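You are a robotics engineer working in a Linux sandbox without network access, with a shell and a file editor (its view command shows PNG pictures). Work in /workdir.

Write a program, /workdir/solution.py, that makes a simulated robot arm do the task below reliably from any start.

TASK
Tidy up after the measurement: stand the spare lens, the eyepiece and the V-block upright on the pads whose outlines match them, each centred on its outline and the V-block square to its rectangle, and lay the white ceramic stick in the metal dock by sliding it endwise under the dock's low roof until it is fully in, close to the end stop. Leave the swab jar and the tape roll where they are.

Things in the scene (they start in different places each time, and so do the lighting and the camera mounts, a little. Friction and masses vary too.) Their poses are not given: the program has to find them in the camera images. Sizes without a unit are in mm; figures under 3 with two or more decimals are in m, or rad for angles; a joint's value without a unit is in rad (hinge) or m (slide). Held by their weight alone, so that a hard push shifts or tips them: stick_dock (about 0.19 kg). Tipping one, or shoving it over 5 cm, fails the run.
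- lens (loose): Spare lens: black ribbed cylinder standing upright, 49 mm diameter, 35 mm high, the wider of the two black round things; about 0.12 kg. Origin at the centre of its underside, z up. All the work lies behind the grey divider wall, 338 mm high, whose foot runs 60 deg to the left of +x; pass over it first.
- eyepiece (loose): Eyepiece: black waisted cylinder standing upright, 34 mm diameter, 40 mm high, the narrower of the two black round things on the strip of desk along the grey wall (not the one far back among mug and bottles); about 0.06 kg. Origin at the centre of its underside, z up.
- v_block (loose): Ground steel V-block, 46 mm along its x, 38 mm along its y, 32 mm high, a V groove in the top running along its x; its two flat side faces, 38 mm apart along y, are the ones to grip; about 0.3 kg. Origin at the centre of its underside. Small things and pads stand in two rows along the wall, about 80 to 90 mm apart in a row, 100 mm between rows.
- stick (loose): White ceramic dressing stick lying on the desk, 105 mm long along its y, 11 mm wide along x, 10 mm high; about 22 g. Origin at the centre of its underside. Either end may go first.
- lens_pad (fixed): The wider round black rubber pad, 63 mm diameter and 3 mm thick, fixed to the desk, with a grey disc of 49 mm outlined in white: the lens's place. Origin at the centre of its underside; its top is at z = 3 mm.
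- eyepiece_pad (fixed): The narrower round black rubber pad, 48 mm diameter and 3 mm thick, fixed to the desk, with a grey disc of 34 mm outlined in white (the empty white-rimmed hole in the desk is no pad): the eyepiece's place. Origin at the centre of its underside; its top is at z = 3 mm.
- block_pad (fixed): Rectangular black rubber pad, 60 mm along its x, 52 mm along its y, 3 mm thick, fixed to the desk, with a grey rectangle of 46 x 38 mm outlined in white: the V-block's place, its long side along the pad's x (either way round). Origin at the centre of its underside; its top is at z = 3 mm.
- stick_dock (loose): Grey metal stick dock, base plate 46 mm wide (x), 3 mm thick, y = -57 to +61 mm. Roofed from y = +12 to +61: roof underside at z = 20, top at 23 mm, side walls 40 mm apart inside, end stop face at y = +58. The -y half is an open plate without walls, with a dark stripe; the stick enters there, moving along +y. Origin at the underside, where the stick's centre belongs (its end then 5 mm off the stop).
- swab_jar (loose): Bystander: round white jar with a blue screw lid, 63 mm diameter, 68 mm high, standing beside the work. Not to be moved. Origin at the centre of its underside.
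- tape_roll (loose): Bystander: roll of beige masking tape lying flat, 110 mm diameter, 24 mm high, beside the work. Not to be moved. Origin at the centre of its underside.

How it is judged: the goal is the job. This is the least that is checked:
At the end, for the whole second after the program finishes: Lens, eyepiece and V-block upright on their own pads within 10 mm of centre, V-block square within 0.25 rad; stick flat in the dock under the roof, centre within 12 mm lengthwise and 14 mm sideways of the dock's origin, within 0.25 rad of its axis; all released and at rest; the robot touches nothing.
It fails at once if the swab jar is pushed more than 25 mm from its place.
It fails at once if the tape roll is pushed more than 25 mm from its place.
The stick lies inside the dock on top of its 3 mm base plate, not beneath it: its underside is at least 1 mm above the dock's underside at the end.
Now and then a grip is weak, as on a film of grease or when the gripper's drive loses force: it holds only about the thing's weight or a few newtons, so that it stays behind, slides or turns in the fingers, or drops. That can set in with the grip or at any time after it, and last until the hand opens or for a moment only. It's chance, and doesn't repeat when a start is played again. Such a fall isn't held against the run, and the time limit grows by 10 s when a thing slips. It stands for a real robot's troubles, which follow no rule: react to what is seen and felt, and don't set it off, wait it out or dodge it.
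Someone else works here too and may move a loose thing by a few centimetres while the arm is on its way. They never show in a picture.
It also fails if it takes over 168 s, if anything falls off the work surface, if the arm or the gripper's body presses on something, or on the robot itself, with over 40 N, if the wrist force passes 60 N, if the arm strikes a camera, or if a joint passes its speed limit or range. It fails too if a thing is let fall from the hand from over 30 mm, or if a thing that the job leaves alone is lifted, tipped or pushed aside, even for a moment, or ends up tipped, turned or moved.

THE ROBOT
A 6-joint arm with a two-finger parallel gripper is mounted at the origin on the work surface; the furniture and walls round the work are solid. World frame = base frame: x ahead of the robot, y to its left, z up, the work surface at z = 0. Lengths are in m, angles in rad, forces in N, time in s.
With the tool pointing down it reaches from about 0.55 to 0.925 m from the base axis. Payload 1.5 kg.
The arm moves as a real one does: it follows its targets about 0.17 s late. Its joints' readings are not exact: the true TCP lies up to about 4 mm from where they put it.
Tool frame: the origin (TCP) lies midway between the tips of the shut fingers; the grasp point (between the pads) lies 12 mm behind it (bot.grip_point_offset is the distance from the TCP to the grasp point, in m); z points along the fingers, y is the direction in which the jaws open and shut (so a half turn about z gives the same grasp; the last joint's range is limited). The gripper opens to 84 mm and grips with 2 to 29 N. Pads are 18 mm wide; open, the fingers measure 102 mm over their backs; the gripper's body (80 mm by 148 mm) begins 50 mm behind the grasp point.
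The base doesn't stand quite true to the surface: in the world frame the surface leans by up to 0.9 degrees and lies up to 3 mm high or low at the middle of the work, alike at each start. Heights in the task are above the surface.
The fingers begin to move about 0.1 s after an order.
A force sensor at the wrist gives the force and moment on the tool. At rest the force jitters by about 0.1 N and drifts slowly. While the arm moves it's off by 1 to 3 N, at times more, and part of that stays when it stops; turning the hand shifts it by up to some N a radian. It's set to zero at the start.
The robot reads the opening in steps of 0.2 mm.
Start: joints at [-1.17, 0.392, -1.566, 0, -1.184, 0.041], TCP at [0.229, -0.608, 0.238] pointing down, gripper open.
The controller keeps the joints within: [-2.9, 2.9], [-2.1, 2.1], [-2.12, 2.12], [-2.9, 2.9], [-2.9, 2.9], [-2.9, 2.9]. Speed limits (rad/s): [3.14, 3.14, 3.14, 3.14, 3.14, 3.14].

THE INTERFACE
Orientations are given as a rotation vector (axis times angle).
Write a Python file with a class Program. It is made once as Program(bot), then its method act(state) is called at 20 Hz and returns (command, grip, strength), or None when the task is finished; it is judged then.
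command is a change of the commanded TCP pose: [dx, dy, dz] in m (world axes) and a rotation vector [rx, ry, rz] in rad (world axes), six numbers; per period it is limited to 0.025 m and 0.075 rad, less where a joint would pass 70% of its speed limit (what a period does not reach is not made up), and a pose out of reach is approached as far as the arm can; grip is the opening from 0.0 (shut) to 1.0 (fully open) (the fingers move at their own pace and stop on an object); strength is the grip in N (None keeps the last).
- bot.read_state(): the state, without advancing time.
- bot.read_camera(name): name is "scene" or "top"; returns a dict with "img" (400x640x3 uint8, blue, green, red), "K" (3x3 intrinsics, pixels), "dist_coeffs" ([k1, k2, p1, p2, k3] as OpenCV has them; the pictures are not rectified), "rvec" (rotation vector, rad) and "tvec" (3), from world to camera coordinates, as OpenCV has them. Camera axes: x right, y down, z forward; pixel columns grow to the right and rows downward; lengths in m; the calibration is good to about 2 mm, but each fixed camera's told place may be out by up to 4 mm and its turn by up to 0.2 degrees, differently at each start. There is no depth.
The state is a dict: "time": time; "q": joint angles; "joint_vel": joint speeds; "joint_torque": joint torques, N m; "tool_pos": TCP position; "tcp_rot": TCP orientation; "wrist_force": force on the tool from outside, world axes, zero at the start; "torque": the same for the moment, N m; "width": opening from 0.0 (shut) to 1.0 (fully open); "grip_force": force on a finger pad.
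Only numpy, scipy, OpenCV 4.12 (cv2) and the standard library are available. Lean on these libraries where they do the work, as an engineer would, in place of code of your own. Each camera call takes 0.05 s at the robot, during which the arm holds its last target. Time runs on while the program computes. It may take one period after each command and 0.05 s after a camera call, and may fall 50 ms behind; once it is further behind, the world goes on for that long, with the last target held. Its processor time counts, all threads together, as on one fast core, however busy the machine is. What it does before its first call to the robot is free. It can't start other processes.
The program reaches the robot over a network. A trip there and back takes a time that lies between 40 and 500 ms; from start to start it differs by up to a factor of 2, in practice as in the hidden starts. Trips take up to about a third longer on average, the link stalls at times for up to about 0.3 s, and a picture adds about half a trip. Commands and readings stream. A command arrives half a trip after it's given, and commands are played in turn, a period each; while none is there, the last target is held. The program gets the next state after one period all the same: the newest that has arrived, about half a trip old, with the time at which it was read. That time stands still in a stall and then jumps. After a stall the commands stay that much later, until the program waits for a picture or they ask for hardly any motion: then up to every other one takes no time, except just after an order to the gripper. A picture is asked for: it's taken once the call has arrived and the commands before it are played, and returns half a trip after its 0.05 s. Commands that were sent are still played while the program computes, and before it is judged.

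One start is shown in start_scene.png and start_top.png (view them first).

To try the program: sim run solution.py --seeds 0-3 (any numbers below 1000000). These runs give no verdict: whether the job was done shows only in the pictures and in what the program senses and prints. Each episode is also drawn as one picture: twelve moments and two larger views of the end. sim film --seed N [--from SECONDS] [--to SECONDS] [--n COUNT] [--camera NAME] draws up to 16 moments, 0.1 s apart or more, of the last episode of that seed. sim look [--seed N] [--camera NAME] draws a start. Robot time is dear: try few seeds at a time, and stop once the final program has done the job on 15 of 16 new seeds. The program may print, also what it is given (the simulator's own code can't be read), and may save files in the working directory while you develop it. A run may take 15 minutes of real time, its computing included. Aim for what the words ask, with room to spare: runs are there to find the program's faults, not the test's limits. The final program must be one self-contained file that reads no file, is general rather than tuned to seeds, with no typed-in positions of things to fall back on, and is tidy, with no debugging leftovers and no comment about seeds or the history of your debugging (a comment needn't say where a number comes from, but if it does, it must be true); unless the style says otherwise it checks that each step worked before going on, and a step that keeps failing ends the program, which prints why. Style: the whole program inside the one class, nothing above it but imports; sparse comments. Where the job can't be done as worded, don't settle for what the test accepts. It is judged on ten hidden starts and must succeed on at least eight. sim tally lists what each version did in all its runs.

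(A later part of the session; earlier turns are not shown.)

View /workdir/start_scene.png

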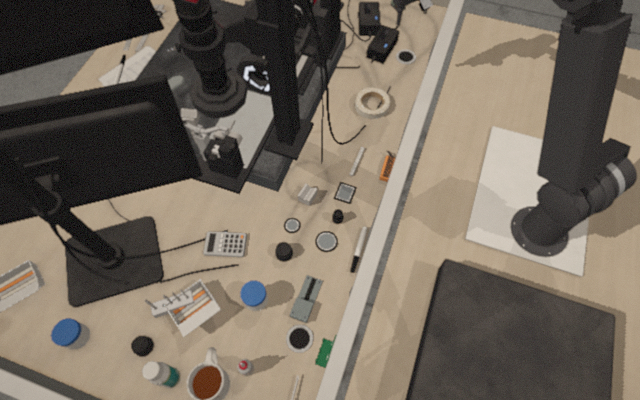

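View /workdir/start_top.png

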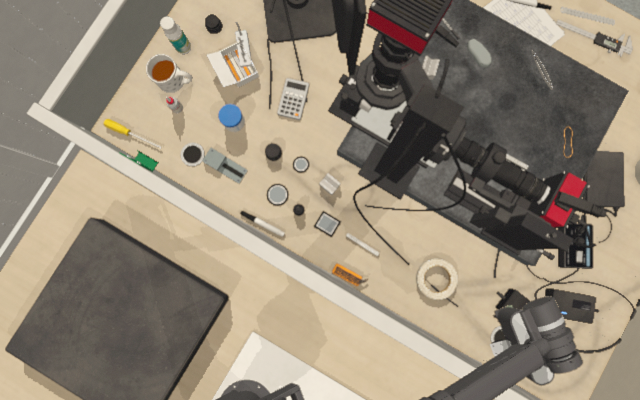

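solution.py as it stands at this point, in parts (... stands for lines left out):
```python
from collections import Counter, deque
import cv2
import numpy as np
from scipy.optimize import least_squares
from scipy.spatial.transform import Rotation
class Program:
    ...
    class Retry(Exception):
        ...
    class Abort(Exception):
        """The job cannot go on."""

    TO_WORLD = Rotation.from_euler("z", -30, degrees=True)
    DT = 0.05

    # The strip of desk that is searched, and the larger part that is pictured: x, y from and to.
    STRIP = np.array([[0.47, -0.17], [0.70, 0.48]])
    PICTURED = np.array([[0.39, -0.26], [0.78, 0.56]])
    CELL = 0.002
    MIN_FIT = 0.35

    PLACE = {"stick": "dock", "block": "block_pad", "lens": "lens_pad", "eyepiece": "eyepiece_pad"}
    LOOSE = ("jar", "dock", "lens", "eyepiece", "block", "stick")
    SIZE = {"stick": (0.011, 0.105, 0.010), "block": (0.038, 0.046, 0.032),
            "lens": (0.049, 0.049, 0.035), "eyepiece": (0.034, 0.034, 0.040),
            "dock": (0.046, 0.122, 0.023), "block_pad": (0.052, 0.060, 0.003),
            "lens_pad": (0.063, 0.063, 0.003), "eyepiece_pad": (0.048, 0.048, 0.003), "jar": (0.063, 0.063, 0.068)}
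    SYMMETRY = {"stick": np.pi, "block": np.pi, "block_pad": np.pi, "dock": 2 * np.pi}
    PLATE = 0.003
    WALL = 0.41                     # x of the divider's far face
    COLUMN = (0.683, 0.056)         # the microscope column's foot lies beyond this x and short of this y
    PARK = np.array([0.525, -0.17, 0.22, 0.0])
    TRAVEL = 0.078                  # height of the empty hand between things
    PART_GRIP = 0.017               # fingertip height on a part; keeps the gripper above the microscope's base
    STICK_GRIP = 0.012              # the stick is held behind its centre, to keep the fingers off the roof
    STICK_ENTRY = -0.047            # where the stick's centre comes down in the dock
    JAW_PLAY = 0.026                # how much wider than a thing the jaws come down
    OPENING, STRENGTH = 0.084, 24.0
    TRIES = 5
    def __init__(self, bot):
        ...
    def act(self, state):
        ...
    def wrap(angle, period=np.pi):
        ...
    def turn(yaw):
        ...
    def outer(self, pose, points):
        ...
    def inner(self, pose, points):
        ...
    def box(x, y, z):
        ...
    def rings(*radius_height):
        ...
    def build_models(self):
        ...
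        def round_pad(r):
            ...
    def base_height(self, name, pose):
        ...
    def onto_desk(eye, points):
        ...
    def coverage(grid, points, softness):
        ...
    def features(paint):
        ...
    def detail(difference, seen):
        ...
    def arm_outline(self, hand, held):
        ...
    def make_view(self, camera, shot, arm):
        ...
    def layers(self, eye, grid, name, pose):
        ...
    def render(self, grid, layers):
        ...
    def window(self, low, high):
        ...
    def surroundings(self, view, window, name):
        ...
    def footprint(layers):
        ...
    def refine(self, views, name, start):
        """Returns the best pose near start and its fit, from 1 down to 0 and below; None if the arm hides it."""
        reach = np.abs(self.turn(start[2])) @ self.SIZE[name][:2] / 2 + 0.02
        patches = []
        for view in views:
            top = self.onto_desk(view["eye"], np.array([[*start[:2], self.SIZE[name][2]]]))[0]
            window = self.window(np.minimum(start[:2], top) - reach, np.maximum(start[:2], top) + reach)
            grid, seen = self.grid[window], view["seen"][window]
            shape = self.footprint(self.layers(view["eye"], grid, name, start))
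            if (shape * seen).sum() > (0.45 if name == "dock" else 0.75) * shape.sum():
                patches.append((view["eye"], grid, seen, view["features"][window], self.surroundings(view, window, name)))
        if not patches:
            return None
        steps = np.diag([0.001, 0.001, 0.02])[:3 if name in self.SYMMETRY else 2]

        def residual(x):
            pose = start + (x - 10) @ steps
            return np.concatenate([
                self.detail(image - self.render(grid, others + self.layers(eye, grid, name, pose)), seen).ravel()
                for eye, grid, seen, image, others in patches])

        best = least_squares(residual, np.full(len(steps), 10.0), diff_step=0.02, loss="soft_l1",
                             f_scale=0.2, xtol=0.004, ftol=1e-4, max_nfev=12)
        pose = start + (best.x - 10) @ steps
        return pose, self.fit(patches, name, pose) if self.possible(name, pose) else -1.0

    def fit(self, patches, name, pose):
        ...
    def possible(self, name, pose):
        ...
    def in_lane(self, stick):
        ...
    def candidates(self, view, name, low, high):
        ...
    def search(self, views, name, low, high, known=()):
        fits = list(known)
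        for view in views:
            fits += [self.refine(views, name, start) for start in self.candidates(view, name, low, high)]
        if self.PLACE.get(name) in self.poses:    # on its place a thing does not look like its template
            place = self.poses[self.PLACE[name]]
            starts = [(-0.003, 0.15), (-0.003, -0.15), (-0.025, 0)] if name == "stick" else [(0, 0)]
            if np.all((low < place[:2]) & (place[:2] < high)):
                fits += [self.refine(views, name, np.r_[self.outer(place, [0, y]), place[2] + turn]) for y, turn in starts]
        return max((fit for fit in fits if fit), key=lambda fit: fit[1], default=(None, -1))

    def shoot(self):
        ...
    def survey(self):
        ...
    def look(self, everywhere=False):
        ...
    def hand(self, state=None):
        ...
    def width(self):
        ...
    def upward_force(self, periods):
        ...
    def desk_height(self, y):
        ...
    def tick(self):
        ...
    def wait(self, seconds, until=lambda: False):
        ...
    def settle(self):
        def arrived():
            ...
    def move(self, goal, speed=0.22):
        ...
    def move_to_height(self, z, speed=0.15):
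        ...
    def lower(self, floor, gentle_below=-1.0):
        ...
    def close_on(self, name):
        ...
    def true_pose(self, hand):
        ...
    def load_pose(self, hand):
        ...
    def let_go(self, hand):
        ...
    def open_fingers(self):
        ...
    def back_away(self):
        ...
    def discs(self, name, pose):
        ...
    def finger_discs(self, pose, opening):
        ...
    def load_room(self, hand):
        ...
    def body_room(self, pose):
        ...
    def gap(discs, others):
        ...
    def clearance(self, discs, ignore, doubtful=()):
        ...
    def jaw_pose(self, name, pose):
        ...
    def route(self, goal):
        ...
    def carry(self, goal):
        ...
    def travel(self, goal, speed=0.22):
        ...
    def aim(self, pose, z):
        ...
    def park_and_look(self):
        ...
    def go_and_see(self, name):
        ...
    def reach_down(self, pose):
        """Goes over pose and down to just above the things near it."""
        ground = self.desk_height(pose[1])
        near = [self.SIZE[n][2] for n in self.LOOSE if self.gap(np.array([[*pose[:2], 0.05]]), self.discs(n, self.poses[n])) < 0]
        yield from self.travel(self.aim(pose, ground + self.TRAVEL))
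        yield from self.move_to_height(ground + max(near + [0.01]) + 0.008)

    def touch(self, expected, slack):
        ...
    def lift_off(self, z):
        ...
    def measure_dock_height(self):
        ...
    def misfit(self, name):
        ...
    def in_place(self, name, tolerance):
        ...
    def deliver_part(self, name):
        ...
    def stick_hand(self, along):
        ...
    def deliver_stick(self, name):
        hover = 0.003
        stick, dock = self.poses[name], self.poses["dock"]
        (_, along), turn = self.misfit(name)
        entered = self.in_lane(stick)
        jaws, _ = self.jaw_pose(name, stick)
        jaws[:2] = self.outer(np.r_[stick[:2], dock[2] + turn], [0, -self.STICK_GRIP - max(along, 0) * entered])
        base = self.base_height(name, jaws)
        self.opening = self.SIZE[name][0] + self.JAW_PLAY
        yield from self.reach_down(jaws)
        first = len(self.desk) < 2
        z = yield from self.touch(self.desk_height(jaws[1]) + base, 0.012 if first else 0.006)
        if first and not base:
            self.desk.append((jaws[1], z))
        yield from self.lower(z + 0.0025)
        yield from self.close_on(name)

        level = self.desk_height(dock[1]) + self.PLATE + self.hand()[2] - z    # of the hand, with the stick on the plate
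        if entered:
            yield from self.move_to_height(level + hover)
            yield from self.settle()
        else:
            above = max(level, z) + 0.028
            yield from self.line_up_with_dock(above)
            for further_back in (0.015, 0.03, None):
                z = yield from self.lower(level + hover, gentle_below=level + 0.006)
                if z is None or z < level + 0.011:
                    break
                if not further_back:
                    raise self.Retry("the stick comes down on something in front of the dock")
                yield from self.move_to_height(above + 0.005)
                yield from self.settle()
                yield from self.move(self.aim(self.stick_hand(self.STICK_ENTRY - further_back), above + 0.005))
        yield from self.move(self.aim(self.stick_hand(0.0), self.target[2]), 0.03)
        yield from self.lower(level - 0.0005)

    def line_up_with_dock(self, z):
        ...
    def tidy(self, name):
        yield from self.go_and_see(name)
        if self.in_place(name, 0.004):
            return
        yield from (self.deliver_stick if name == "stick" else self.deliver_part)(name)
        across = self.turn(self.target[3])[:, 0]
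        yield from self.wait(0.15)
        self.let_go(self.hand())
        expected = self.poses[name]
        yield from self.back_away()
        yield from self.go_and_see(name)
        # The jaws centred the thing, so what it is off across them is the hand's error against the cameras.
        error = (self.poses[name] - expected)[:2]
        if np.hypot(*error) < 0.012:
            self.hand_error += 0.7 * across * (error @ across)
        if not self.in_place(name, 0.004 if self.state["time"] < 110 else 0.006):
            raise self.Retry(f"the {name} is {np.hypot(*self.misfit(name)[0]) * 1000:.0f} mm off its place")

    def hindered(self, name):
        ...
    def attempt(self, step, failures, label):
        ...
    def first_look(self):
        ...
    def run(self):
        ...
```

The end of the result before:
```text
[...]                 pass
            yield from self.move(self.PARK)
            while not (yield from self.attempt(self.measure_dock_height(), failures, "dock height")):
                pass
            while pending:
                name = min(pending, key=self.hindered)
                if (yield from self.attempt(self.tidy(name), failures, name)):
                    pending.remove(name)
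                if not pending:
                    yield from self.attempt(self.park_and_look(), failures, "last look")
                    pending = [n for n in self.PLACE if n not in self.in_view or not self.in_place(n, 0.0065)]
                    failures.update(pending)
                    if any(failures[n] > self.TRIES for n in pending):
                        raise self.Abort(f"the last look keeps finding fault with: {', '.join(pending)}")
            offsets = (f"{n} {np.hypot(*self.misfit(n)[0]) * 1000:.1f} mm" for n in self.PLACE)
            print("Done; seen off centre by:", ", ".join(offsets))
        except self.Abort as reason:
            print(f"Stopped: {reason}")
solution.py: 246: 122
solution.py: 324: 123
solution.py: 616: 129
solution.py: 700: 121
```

```bash
cd /workdir; python3 - <<'E'
s=open('solution.py').read()
def rep(a,b,n=1):
    global s
    assert s.count(a)==n,(s.count(a),a); s=s.replace(a,b)
rep('''                patches.append((view["eye"], grid, seen, view["features"][window], self.surroundings(view, window, name)))
''','''                others = self.surroundings(view, window, name)
                patches.append((view["eye"], grid, seen, view["features"][window], others))
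''')
rep('''                fits += [self.refine(views, name, np.r_[self.outer(place, [0, y]), place[2] + turn]) for y, turn in starts]
''','''                fits += [self.refine(views, name, np.r_[self.outer(place, [0, y]), place[2] + turn])
                         for y, turn in starts]
''')
rep('''        near = [self.SIZE[n][2] for n in self.LOOSE if self.gap(np.array([[*pose[:2], 0.05]]), self.discs(n, self.poses[n])) < 0]
''','''        sweep = np.array([[*pose[:2], 0.05]])
        near = [self.SIZE[n][2] for n in self.LOOSE if self.gap(sweep, self.discs(n, self.poses[n])) < 0]
''')
rep('''        level = self.desk_height(dock[1]) + self.PLATE + self.hand()[2] - z    # of the hand, with the stick on the plate
''','''        # The hand's height when the stick lies on the dock's plate.
        level = self.desk_height(dock[1]) + self.PLATE + self.hand()[2] - z
''')
rep('''        def residual(x):
''','''        def residual(x):    # x starts at 10, not 0, because the solver's steps are relative
''')
rep('[0.70, 0.48]','[0.71, 0.48]')
rep('''        if not self.in_place(name, 0.004 if self.state["time"] < 110 else 0.006):
''','''        late = self.state["time"] > 110
        if not self.in_place(name, 0.006 if late else 0.004):
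''')
open('solution.py','w').write(s)
E
sed -n '/def candidates/,/# ---- motion/p' solution.py; sim run solution.py --seeds 100-107
```

```text
    def candidates(self, view, name, low, high):
        """The likeliest poses with the centre between low and high, by template matching."""
        half = int((max(self.SIZE[name][:2]) / 2 + 0.024) / self.CELL)
        low, high = np.maximum(low, self.STRIP[0]), np.minimum(high, self.STRIP[1])
        window = self.window(low - half * self.CELL, high + half * self.CELL)
        grid, middle = self.grid[window], (low + high) / 2
        image = self.detail(view["features"][window] - self.render(grid, self.surroundings(view, window, name)),
                            view["seen"][window])
        patch = np.float32(middle + self.CELL * np.mgrid[-half:half + 1, -half:half + 1].transpose(1, 2, 0))
        period = self.SYMMETRY.get(name, 0.1)
        yaws, costs = np.arange(0, period - 0.01, np.pi / 16), []
        for yaw in yaws:
            own = self.layers(view["eye"], patch, name, np.r_[middle, yaw])
            near = cv2.dilate(self.footprint(own), np.ones((5, 5)))
            template = self.detail(self.render(patch, own) - self.render(patch, []), np.ones_like(near))
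            cost = cv2.matchTemplate((image ** 2).sum(2), near, cv2.TM_CCORR)
            cost -= 2 * cv2.matchTemplate(image, template * near[..., None], cv2.TM_CCORR)
            costs.append(cost / (near[..., None] * template ** 2).sum())
        costs, found = np.array(costs), []
        for _ in range(2):
            k, i, j = np.unravel_index(costs.argmin(), costs.shape)
            found.append(np.r_[grid[i + half, j + half], self.wrap(yaws[k], period)])
            apart = np.abs(self.wrap(yaws - yaws[k], period)) > 0.7
            costs[~apart, max(i - 8, 0):i + 9, max(j - 8, 0):j + 9] = np.inf
        return found

    def search(self, views, name, low, high, known=()):
        fits = list(known)
        for view in views:
            fits += [self.refine(views, name, start) for start in self.candidates(view, name, low, high)]
        if self.PLACE.get(name) in self.poses:    # on its place a thing does not look like its template
            place = self.poses[self.PLACE[name]]
            starts = [(-0.003, 0.15), (-0.003, -0.15), (-0.025, 0)] if name == "stick" else [(0, 0)]
            if np.all((low < place[:2]) & (place[:2] < high)):
                fits += [self.refine(views, name, np.r_[self.outer(place, [0, y]), place[2] + turn])
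                         for y, turn in starts]
        return max((fit for fit in fits if fit), key=lambda fit: fit[1], default=(None, -1))

    def shoot(self):
        arm = self.arm_outline(self.hand(), self.held)
        return {camera: (self.bot.read_camera(camera), arm) for camera in self.camera_shift}

    def survey(self):
        """Finds everything with each camera alone, then shifts both cameras to their common mean."""
        names = ("lens_pad", "block_pad", "eyepiece_pad") + self.LOOSE
        shots, found = self.shoot(), []
        for camera, shot in shots.items():
            view, self.poses = self.make_view(camera, *shot), {}
            for name in names:
                pose, fit = self.search([view], name, *self.STRIP)
                if fit > self.MIN_FIT:
                    self.poses[name] = pose
            found.append(self.poses)
        scene, top = found
        both = [n for n in names if n in scene and n in top and np.hypot(*(scene[n] - top[n])[:2]) < 0.02]
        if len(both) < 5:
            raise self.Retry("the two cameras do not agree on where things are")
        gap = np.polyfit([top[n][1] for n in both], [(scene[n] - top[n])[:2] for n in both], 1)
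        self.camera_shift = {"scene": gap / 2, "top": -gap / 2}
        views = [self.make_view(camera, *shot) for camera, shot in shots.items()]
        self.poses = {n: top[n] for n in both}
        for name in names:
            if name in both:
                pose, fit = self.refine(views, name, top[name]) or (None, -1)
            else:
                pose, fit = self.search(views, name, *self.STRIP)
            if fit < self.MIN_FIT:
                self.camera_shift = {camera: np.zeros((2, 2)) for camera in shots}
                raise self.Retry(f"cannot find the {name}")
            self.poses[name] = pose

    def look(self, everywhere=False):
        """Updates the loose things that the arm does not hide."""
        views = [self.make_view(camera, *shot) for camera, shot in self.shoot().items()]
        self.in_view = set()
        for name in self.LOOSE:
            last = self.poses.get(name)
            known = None if last is None else self.refine(views, name, last)
            if not known:
                continue
            pose, fit = known
            if fit < 0.7:
                pose, fit = self.search(views, name, last[:2] - 0.07, last[:2] + 0.07, [known])
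            if fit < self.MIN_FIT and everywhere:
                pose, fit = self.search(views, name, *self.STRIP)
            if fit > (self.MIN_FIT if pose is None or np.hypot(*(pose - last)[:2]) < 0.08 else 0.65):
                self.poses[name] = pose
                self.in_view.add(name)
        self.unseen -= self.in_view

    # ---- motion: generators that change self.target, (x, y, z, yaw), once a period ----
seed 100: ran (93.27 s, 4.83 s of it while the program computed)
  peaks (forces smoothed over 0.04 s; joint_speed as a share of its limit): {'wrist_N': 14.82, 'joint_speed': 0.53}
  printed:
    Done; seen off centre by: stick 2.6 mm, block 1.0 mm, lens 1.2 mm, eyepiece 1.5 mm
seed 101: ran (85.22 s, 4.75 s of it while the program computed)
  peaks (forces smoothed over 0.04 s; joint_speed as a share of its limit): {'wrist_N': 14.08, 'joint_speed': 0.53}
  printed:
    Done; seen off centre by: stick 1.9 mm, block 1.5 mm, lens 1.6 mm, eyepiece 3.1 mm
seed 102: ran (86.06 s, 5.62 s of it while the program computed)
  peaks (forces smoothed over 0.04 s; joint_speed as a share of its limit): {'wrist_N': 13.79, 'joint_speed': 0.48}; upsets: ['lens was moved 26 mm at 14.2 s']
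  printed:
    Done; seen off centre by: stick 1.6 mm, block 1.3 mm, lens 2.3 mm, eyepiece 1.5 mm
seed 103: ran (97.76 s, 4.38 s of it while the program computed)
  peaks (forces smoothed over 0.04 s; joint_speed as a share of its limit): {'wrist_N': 13.0, 'joint_speed': 0.53}; upsets: ['lens was moved 18 mm at 5.9 s']
  printed:
    75.8 s: the grip on the eyepiece is weak
    Done; seen off centre by: stick 0.5 mm, block 0.6 mm, lens 2.5 mm, eyepiece 2.3 mm
seed 104: ran (82.76 s, 4.52 s of it while the program computed)
  peaks (forces smoothed over 0.04 s; joint_speed as a share of its limit): {'wrist_N': 14.55, 'joint_speed': 0.53}
  printed:
    Done; seen off centre by: stick 0.7 mm, block 1.8 mm, lens 2.6 mm, eyepiece 0.9 mm
seed 105: ran (101.12 s, 5.39 s of it while the program computed)
  peaks (forces smoothed over 0.04 s; joint_speed as a share of its limit): {'wrist_N': 13.95, 'joint_speed': 0.53}; upsets: ['lens was moved 29 mm at 6.6 s']
  printed:
    27.0 s: the grip on the stick is weak
    Done; seen off centre by: stick 1.9 mm, block 0.6 mm, lens 1.3 mm, eyepiece 1.6 mm
seed 106: ran (90.7 s, 5.03 s of it while the program computed)
  peaks (forces smoothed over 0.04 s; joint_speed as a share of its limit): {'wrist_N': 12.34, 'joint_speed': 0.53}
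  printed:
    58.5 s: the lens slipped out of the fingers
    Done; seen off centre by: stick 0.5 mm, block 1.5 mm, lens 1.9 mm, eyepiece 1.0 mm
seed 107: ran (104.44 s, 5.31 s of it while the program computed)
  peaks (forces smoothed over 0.04 s; joint_speed as a share of its limit): {'wrist_N': 15.7, 'joint_speed': 0.53}
  printed:
    25.3 s: the stick slipped out of the fingers
    85.2 s: the eyepiece slipped out of the fingers
    Done; seen off centre by: stick 2.8 mm, block 1.6 mm, lens 1.7 mm, eyepiece 1.2 mm
seed 100 drawn, picture: /workdir/pics/film_48_100.png
seed 101 drawn, picture: /workdir/pics/film_48_101.png
seed 102 drawn, picture: /workdir/pics/film_48_102.png
seed 103 drawn, picture: /workdir/pics/film_48_103.png
seed 104 drawn, picture: /workdir/pics/film_48_104.png
seed 105 drawn, picture: /workdir/pics/film_48_105.png
seed 106 drawn, picture: /workdir/pics/film_48_106.png
seed 107 drawn, picture: /workdir/pics/film_48_107.png
8 run
```

```bash
cd /workdir; sim run solution.py --seeds 108-115 | grep -v drawn; python3 - <<'E'
import cv2,glob,numpy as np
T=[]
for s in range(100,116):
    im=cv2.imread(glob.glob('pics/film_*_%d.png'%s)[0])[675:,:600]
    t=cv2.resize(im[110:320,130:400],None,fx=1.85,fy=1.85,interpolation=cv2.INTER_CUBIC); cv2.putText(t,str(s),(5,25),0,.8,(0,0,255),2); T.append(t)
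cv2.imwrite('o.png',np.vstack([np.hstack(T[i:i+4]) for i in range(0,16,4)]))
E
sim tally
```

View /workdir/o.png

```text
seed 108: ran (89.53 s, 4.84 s of it while the program computed)
  peaks (forces smoothed over 0.04 s; joint_speed as a share of its limit): {'wrist_N': 15.64, 'joint_speed': 0.53}; upsets: ['lens was moved 27 mm at 14.9 s']
  printed:
    Done; seen off centre by: stick 1.2 mm, block 1.1 mm, lens 1.2 mm, eyepiece 3.0 mm
seed 109: ran (90.83 s, 4.85 s of it while the program computed)
  peaks (forces smoothed over 0.04 s; joint_speed as a share of its limit): {'wrist_N': 16.39, 'joint_speed': 0.53}
  printed:
    72.4 s: the grip on the eyepiece is weak
    Done; seen off centre by: stick 1.3 mm, block 1.1 mm, lens 0.8 mm, eyepiece 0.6 mm
seed 110: ran (88.5 s, 4.87 s of it while the program computed)
  peaks (forces smoothed over 0.04 s; joint_speed as a share of its limit): {'wrist_N': 13.89, 'joint_speed': 0.53}
  printed:
    Done; seen off centre by: stick 1.5 mm, block 0.8 mm, lens 2.2 mm, eyepiece 1.6 mm
seed 111: ran (79.89 s, 4.6 s of it while the program computed)
  peaks (forces smoothed over 0.04 s; joint_speed as a share of its limit): {'wrist_N': 13.98, 'joint_speed': 0.53}
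  printed:
    Done; seen off centre by: stick 0.7 mm, block 1.0 mm, lens 1.6 mm, eyepiece 1.8 mm
seed 112: ran (87.98 s, 5.1 s of it while the program computed)
  peaks (forces smoothed over 0.04 s; joint_speed as a share of its limit): {'wrist_N': 14.68, 'joint_speed': 0.53}
  printed:
    Done; seen off centre by: stick 1.0 mm, block 1.3 mm, lens 2.1 mm, eyepiece 1.1 mm
seed 113: ran (84.23 s, 4.09 s of it while the program computed)
  peaks (forces smoothed over 0.04 s; joint_speed as a share of its limit): {'wrist_N': 14.21, 'joint_speed': 0.53}
  printed:
    Done; seen off centre by: stick 3.0 mm, block 1.3 mm, lens 1.5 mm, eyepiece 0.7 mm
seed 114: ran (92.12 s, 4.87 s of it while the program computed)
  peaks (forces smoothed over 0.04 s; joint_speed as a share of its limit): {'wrist_N': 15.97, 'joint_speed': 0.53}
  printed:
    24.1 s: the grip on the stick is weak
    Done; seen off centre by: stick 3.0 mm, block 1.6 mm, lens 1.3 mm, eyepiece 1.4 mm
seed 115: ran (91.5 s, 4.04 s of it while the program computed)
  peaks (forces smoothed over 0.04 s; joint_speed as a share of its limit): {'wrist_N': 14.59, 'joint_speed': 0.52}
  printed:
    Done; seen off centre by: stick 1.9 mm, block 1.2 mm, lens 1.1 mm, eyepiece 1.8 mm
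8 run
version 1, cap.py: 12 runs, on seeds 0-11; peak wrist force 0 N, highest fall 0 mm, largest shift of a thing to be left alone 0 mm
version 2, probe.py: 1 runs, on seeds 0; peak wrist force 0 N, highest fall 0 mm, largest shift of a thing to be left alone 0 mm
version 3, probe2.py: 1 runs, on seeds 0; peak wrist force 26 N, highest fall 0 mm, largest shift of a thing to be left alone 0 mm
version 4, dev.py: 1 runs, on seeds 0; peak wrist force 21 N, highest fall 0 mm, largest shift of a thing to be left alone 0 mm
version 5, dev.py: 3 runs, on seeds 0-2; peak wrist force 60 N, highest fall 0 mm, largest shift of a thing to be left alone 14 mm
version 6, dev.py: 3 runs, on seeds 1-3; peak wrist force 28 N, highest fall 0 mm, largest shift of a thing to be left alone 0 mm
version 7, dev.py: 6 runs, on seeds 4-9; peak wrist force 15 N, highest fall 0 mm, largest shift of a thing to be left alone 0 mm
version 8, dev.py: 8 runs, on seeds 6,10-16; peak wrist force 16 N, highest fall 0 mm, largest shift of a thing to be left alone 0 mm
version 9, probe3.py: 1 runs, on seeds 15; peak wrist force 5 N, highest fall 0 mm, largest shift of a thing to be left alone 0 mm
version 10, inj.py: 2 runs, on seeds 0-1; peak wrist force 15 N, highest fall 24 mm, largest shift of a thing to be left alone 0 mm
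version 11, inj2.py: 2 runs, on seeds 0-1; peak wrist force 15 N, highest fall 19 mm, largest shift of a thing to be left alone 0 mm
version 12, solution.py as it stands: 16 runs, on seeds 100-115; peak wrist force 16 N, highest fall 0 mm, largest shift of a thing to be left alone 0 mm
```

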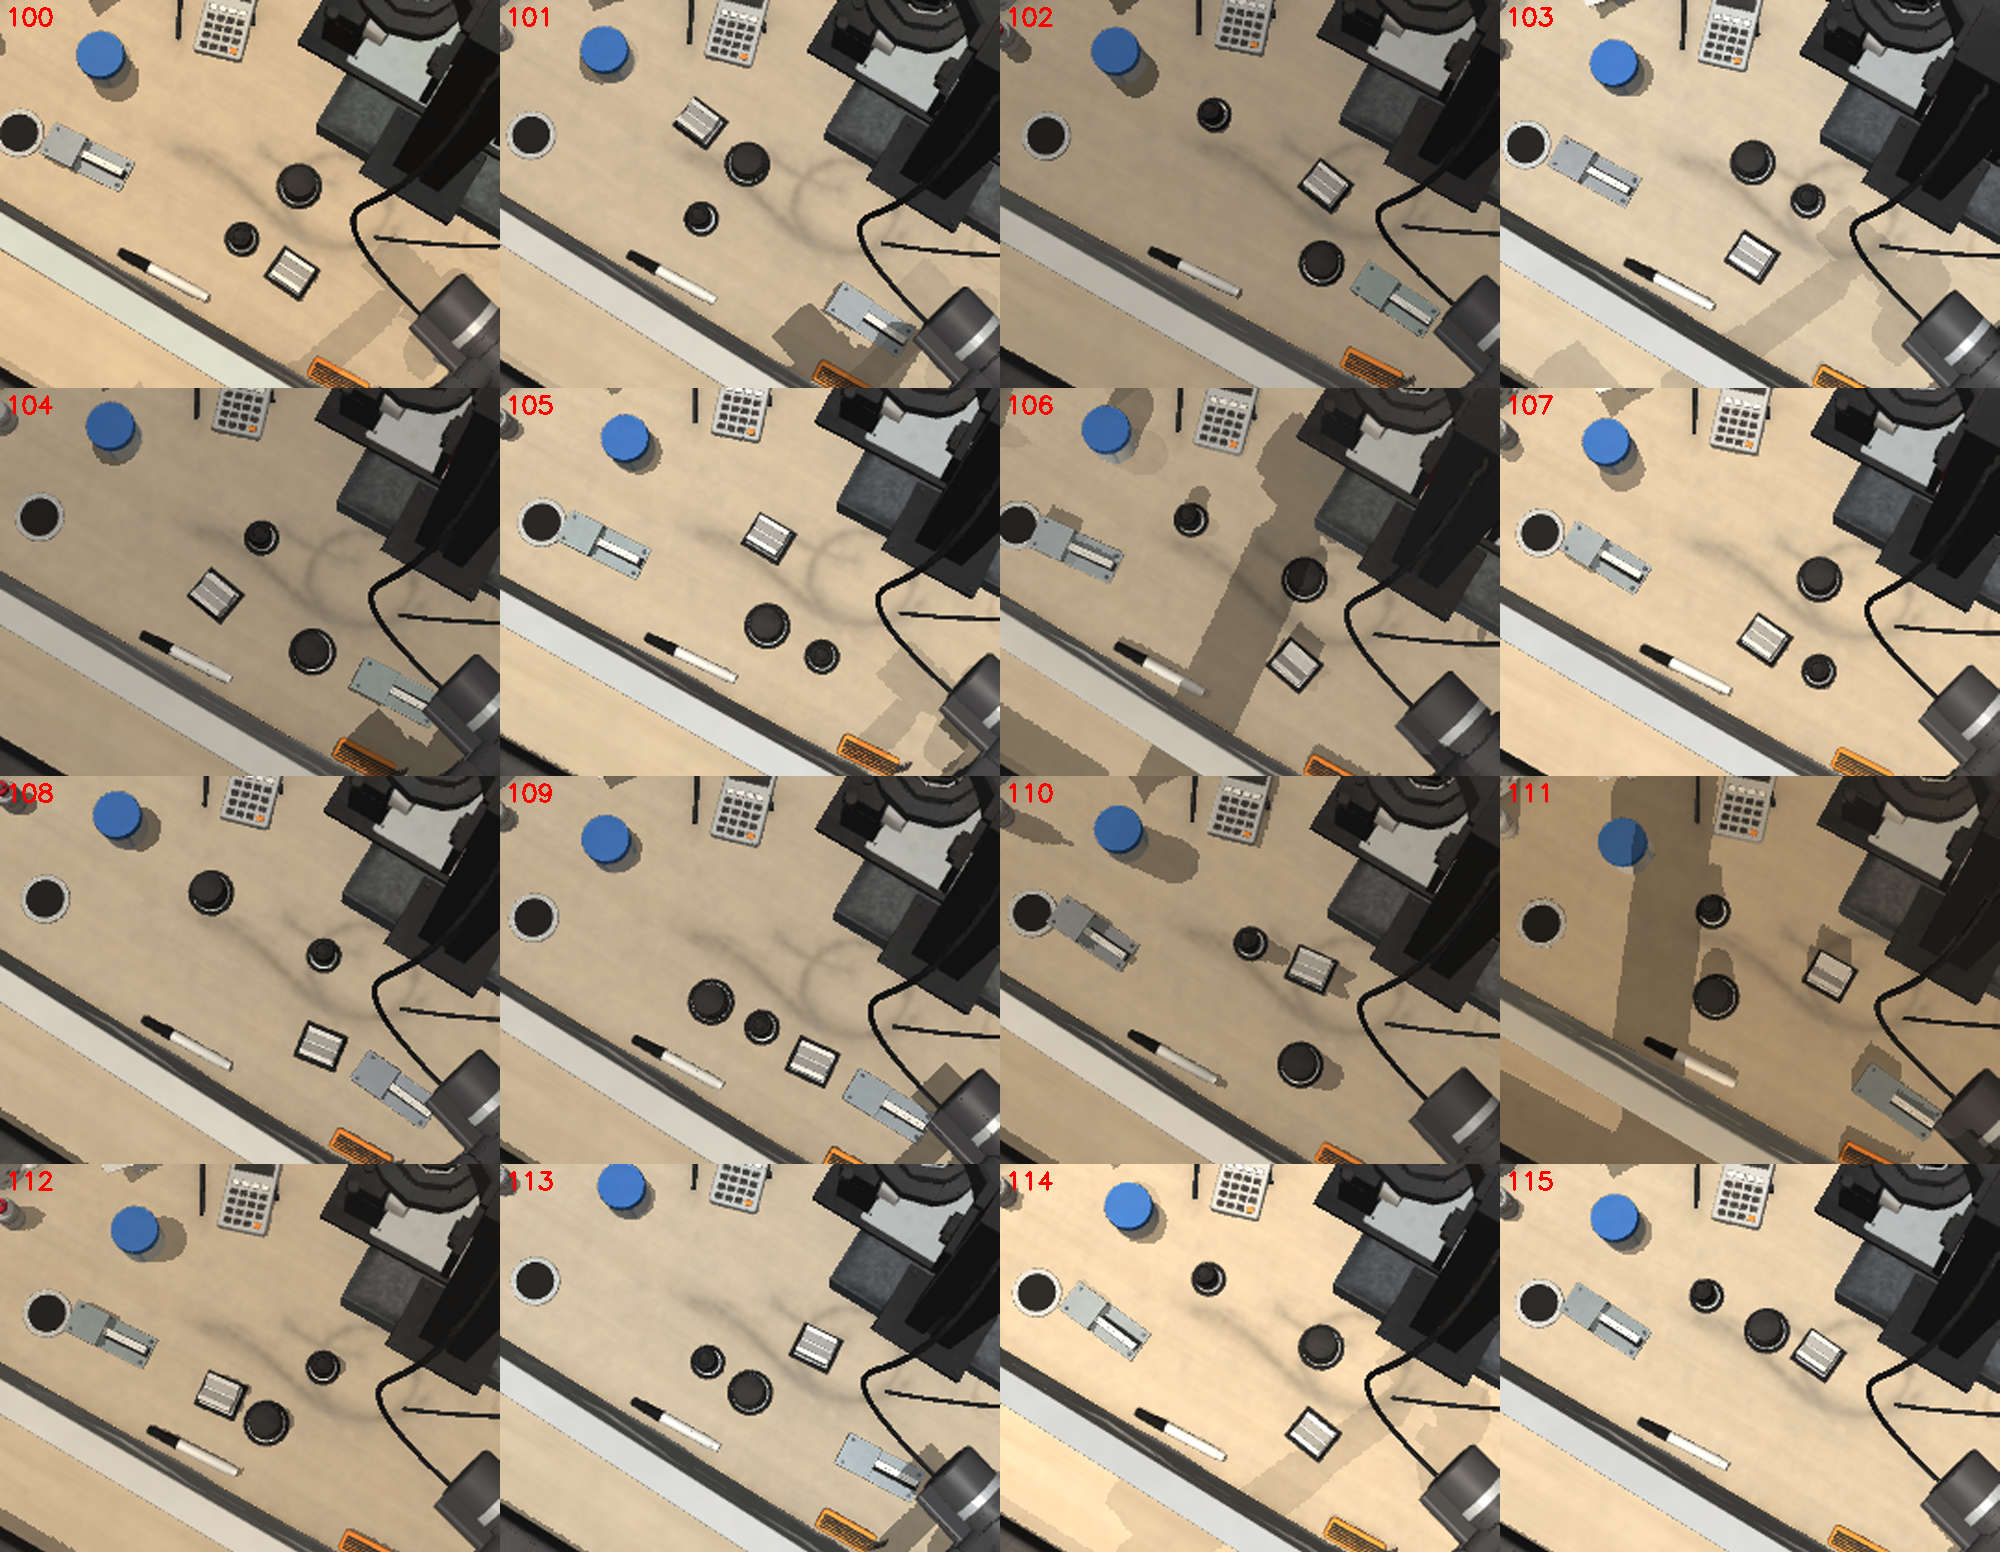

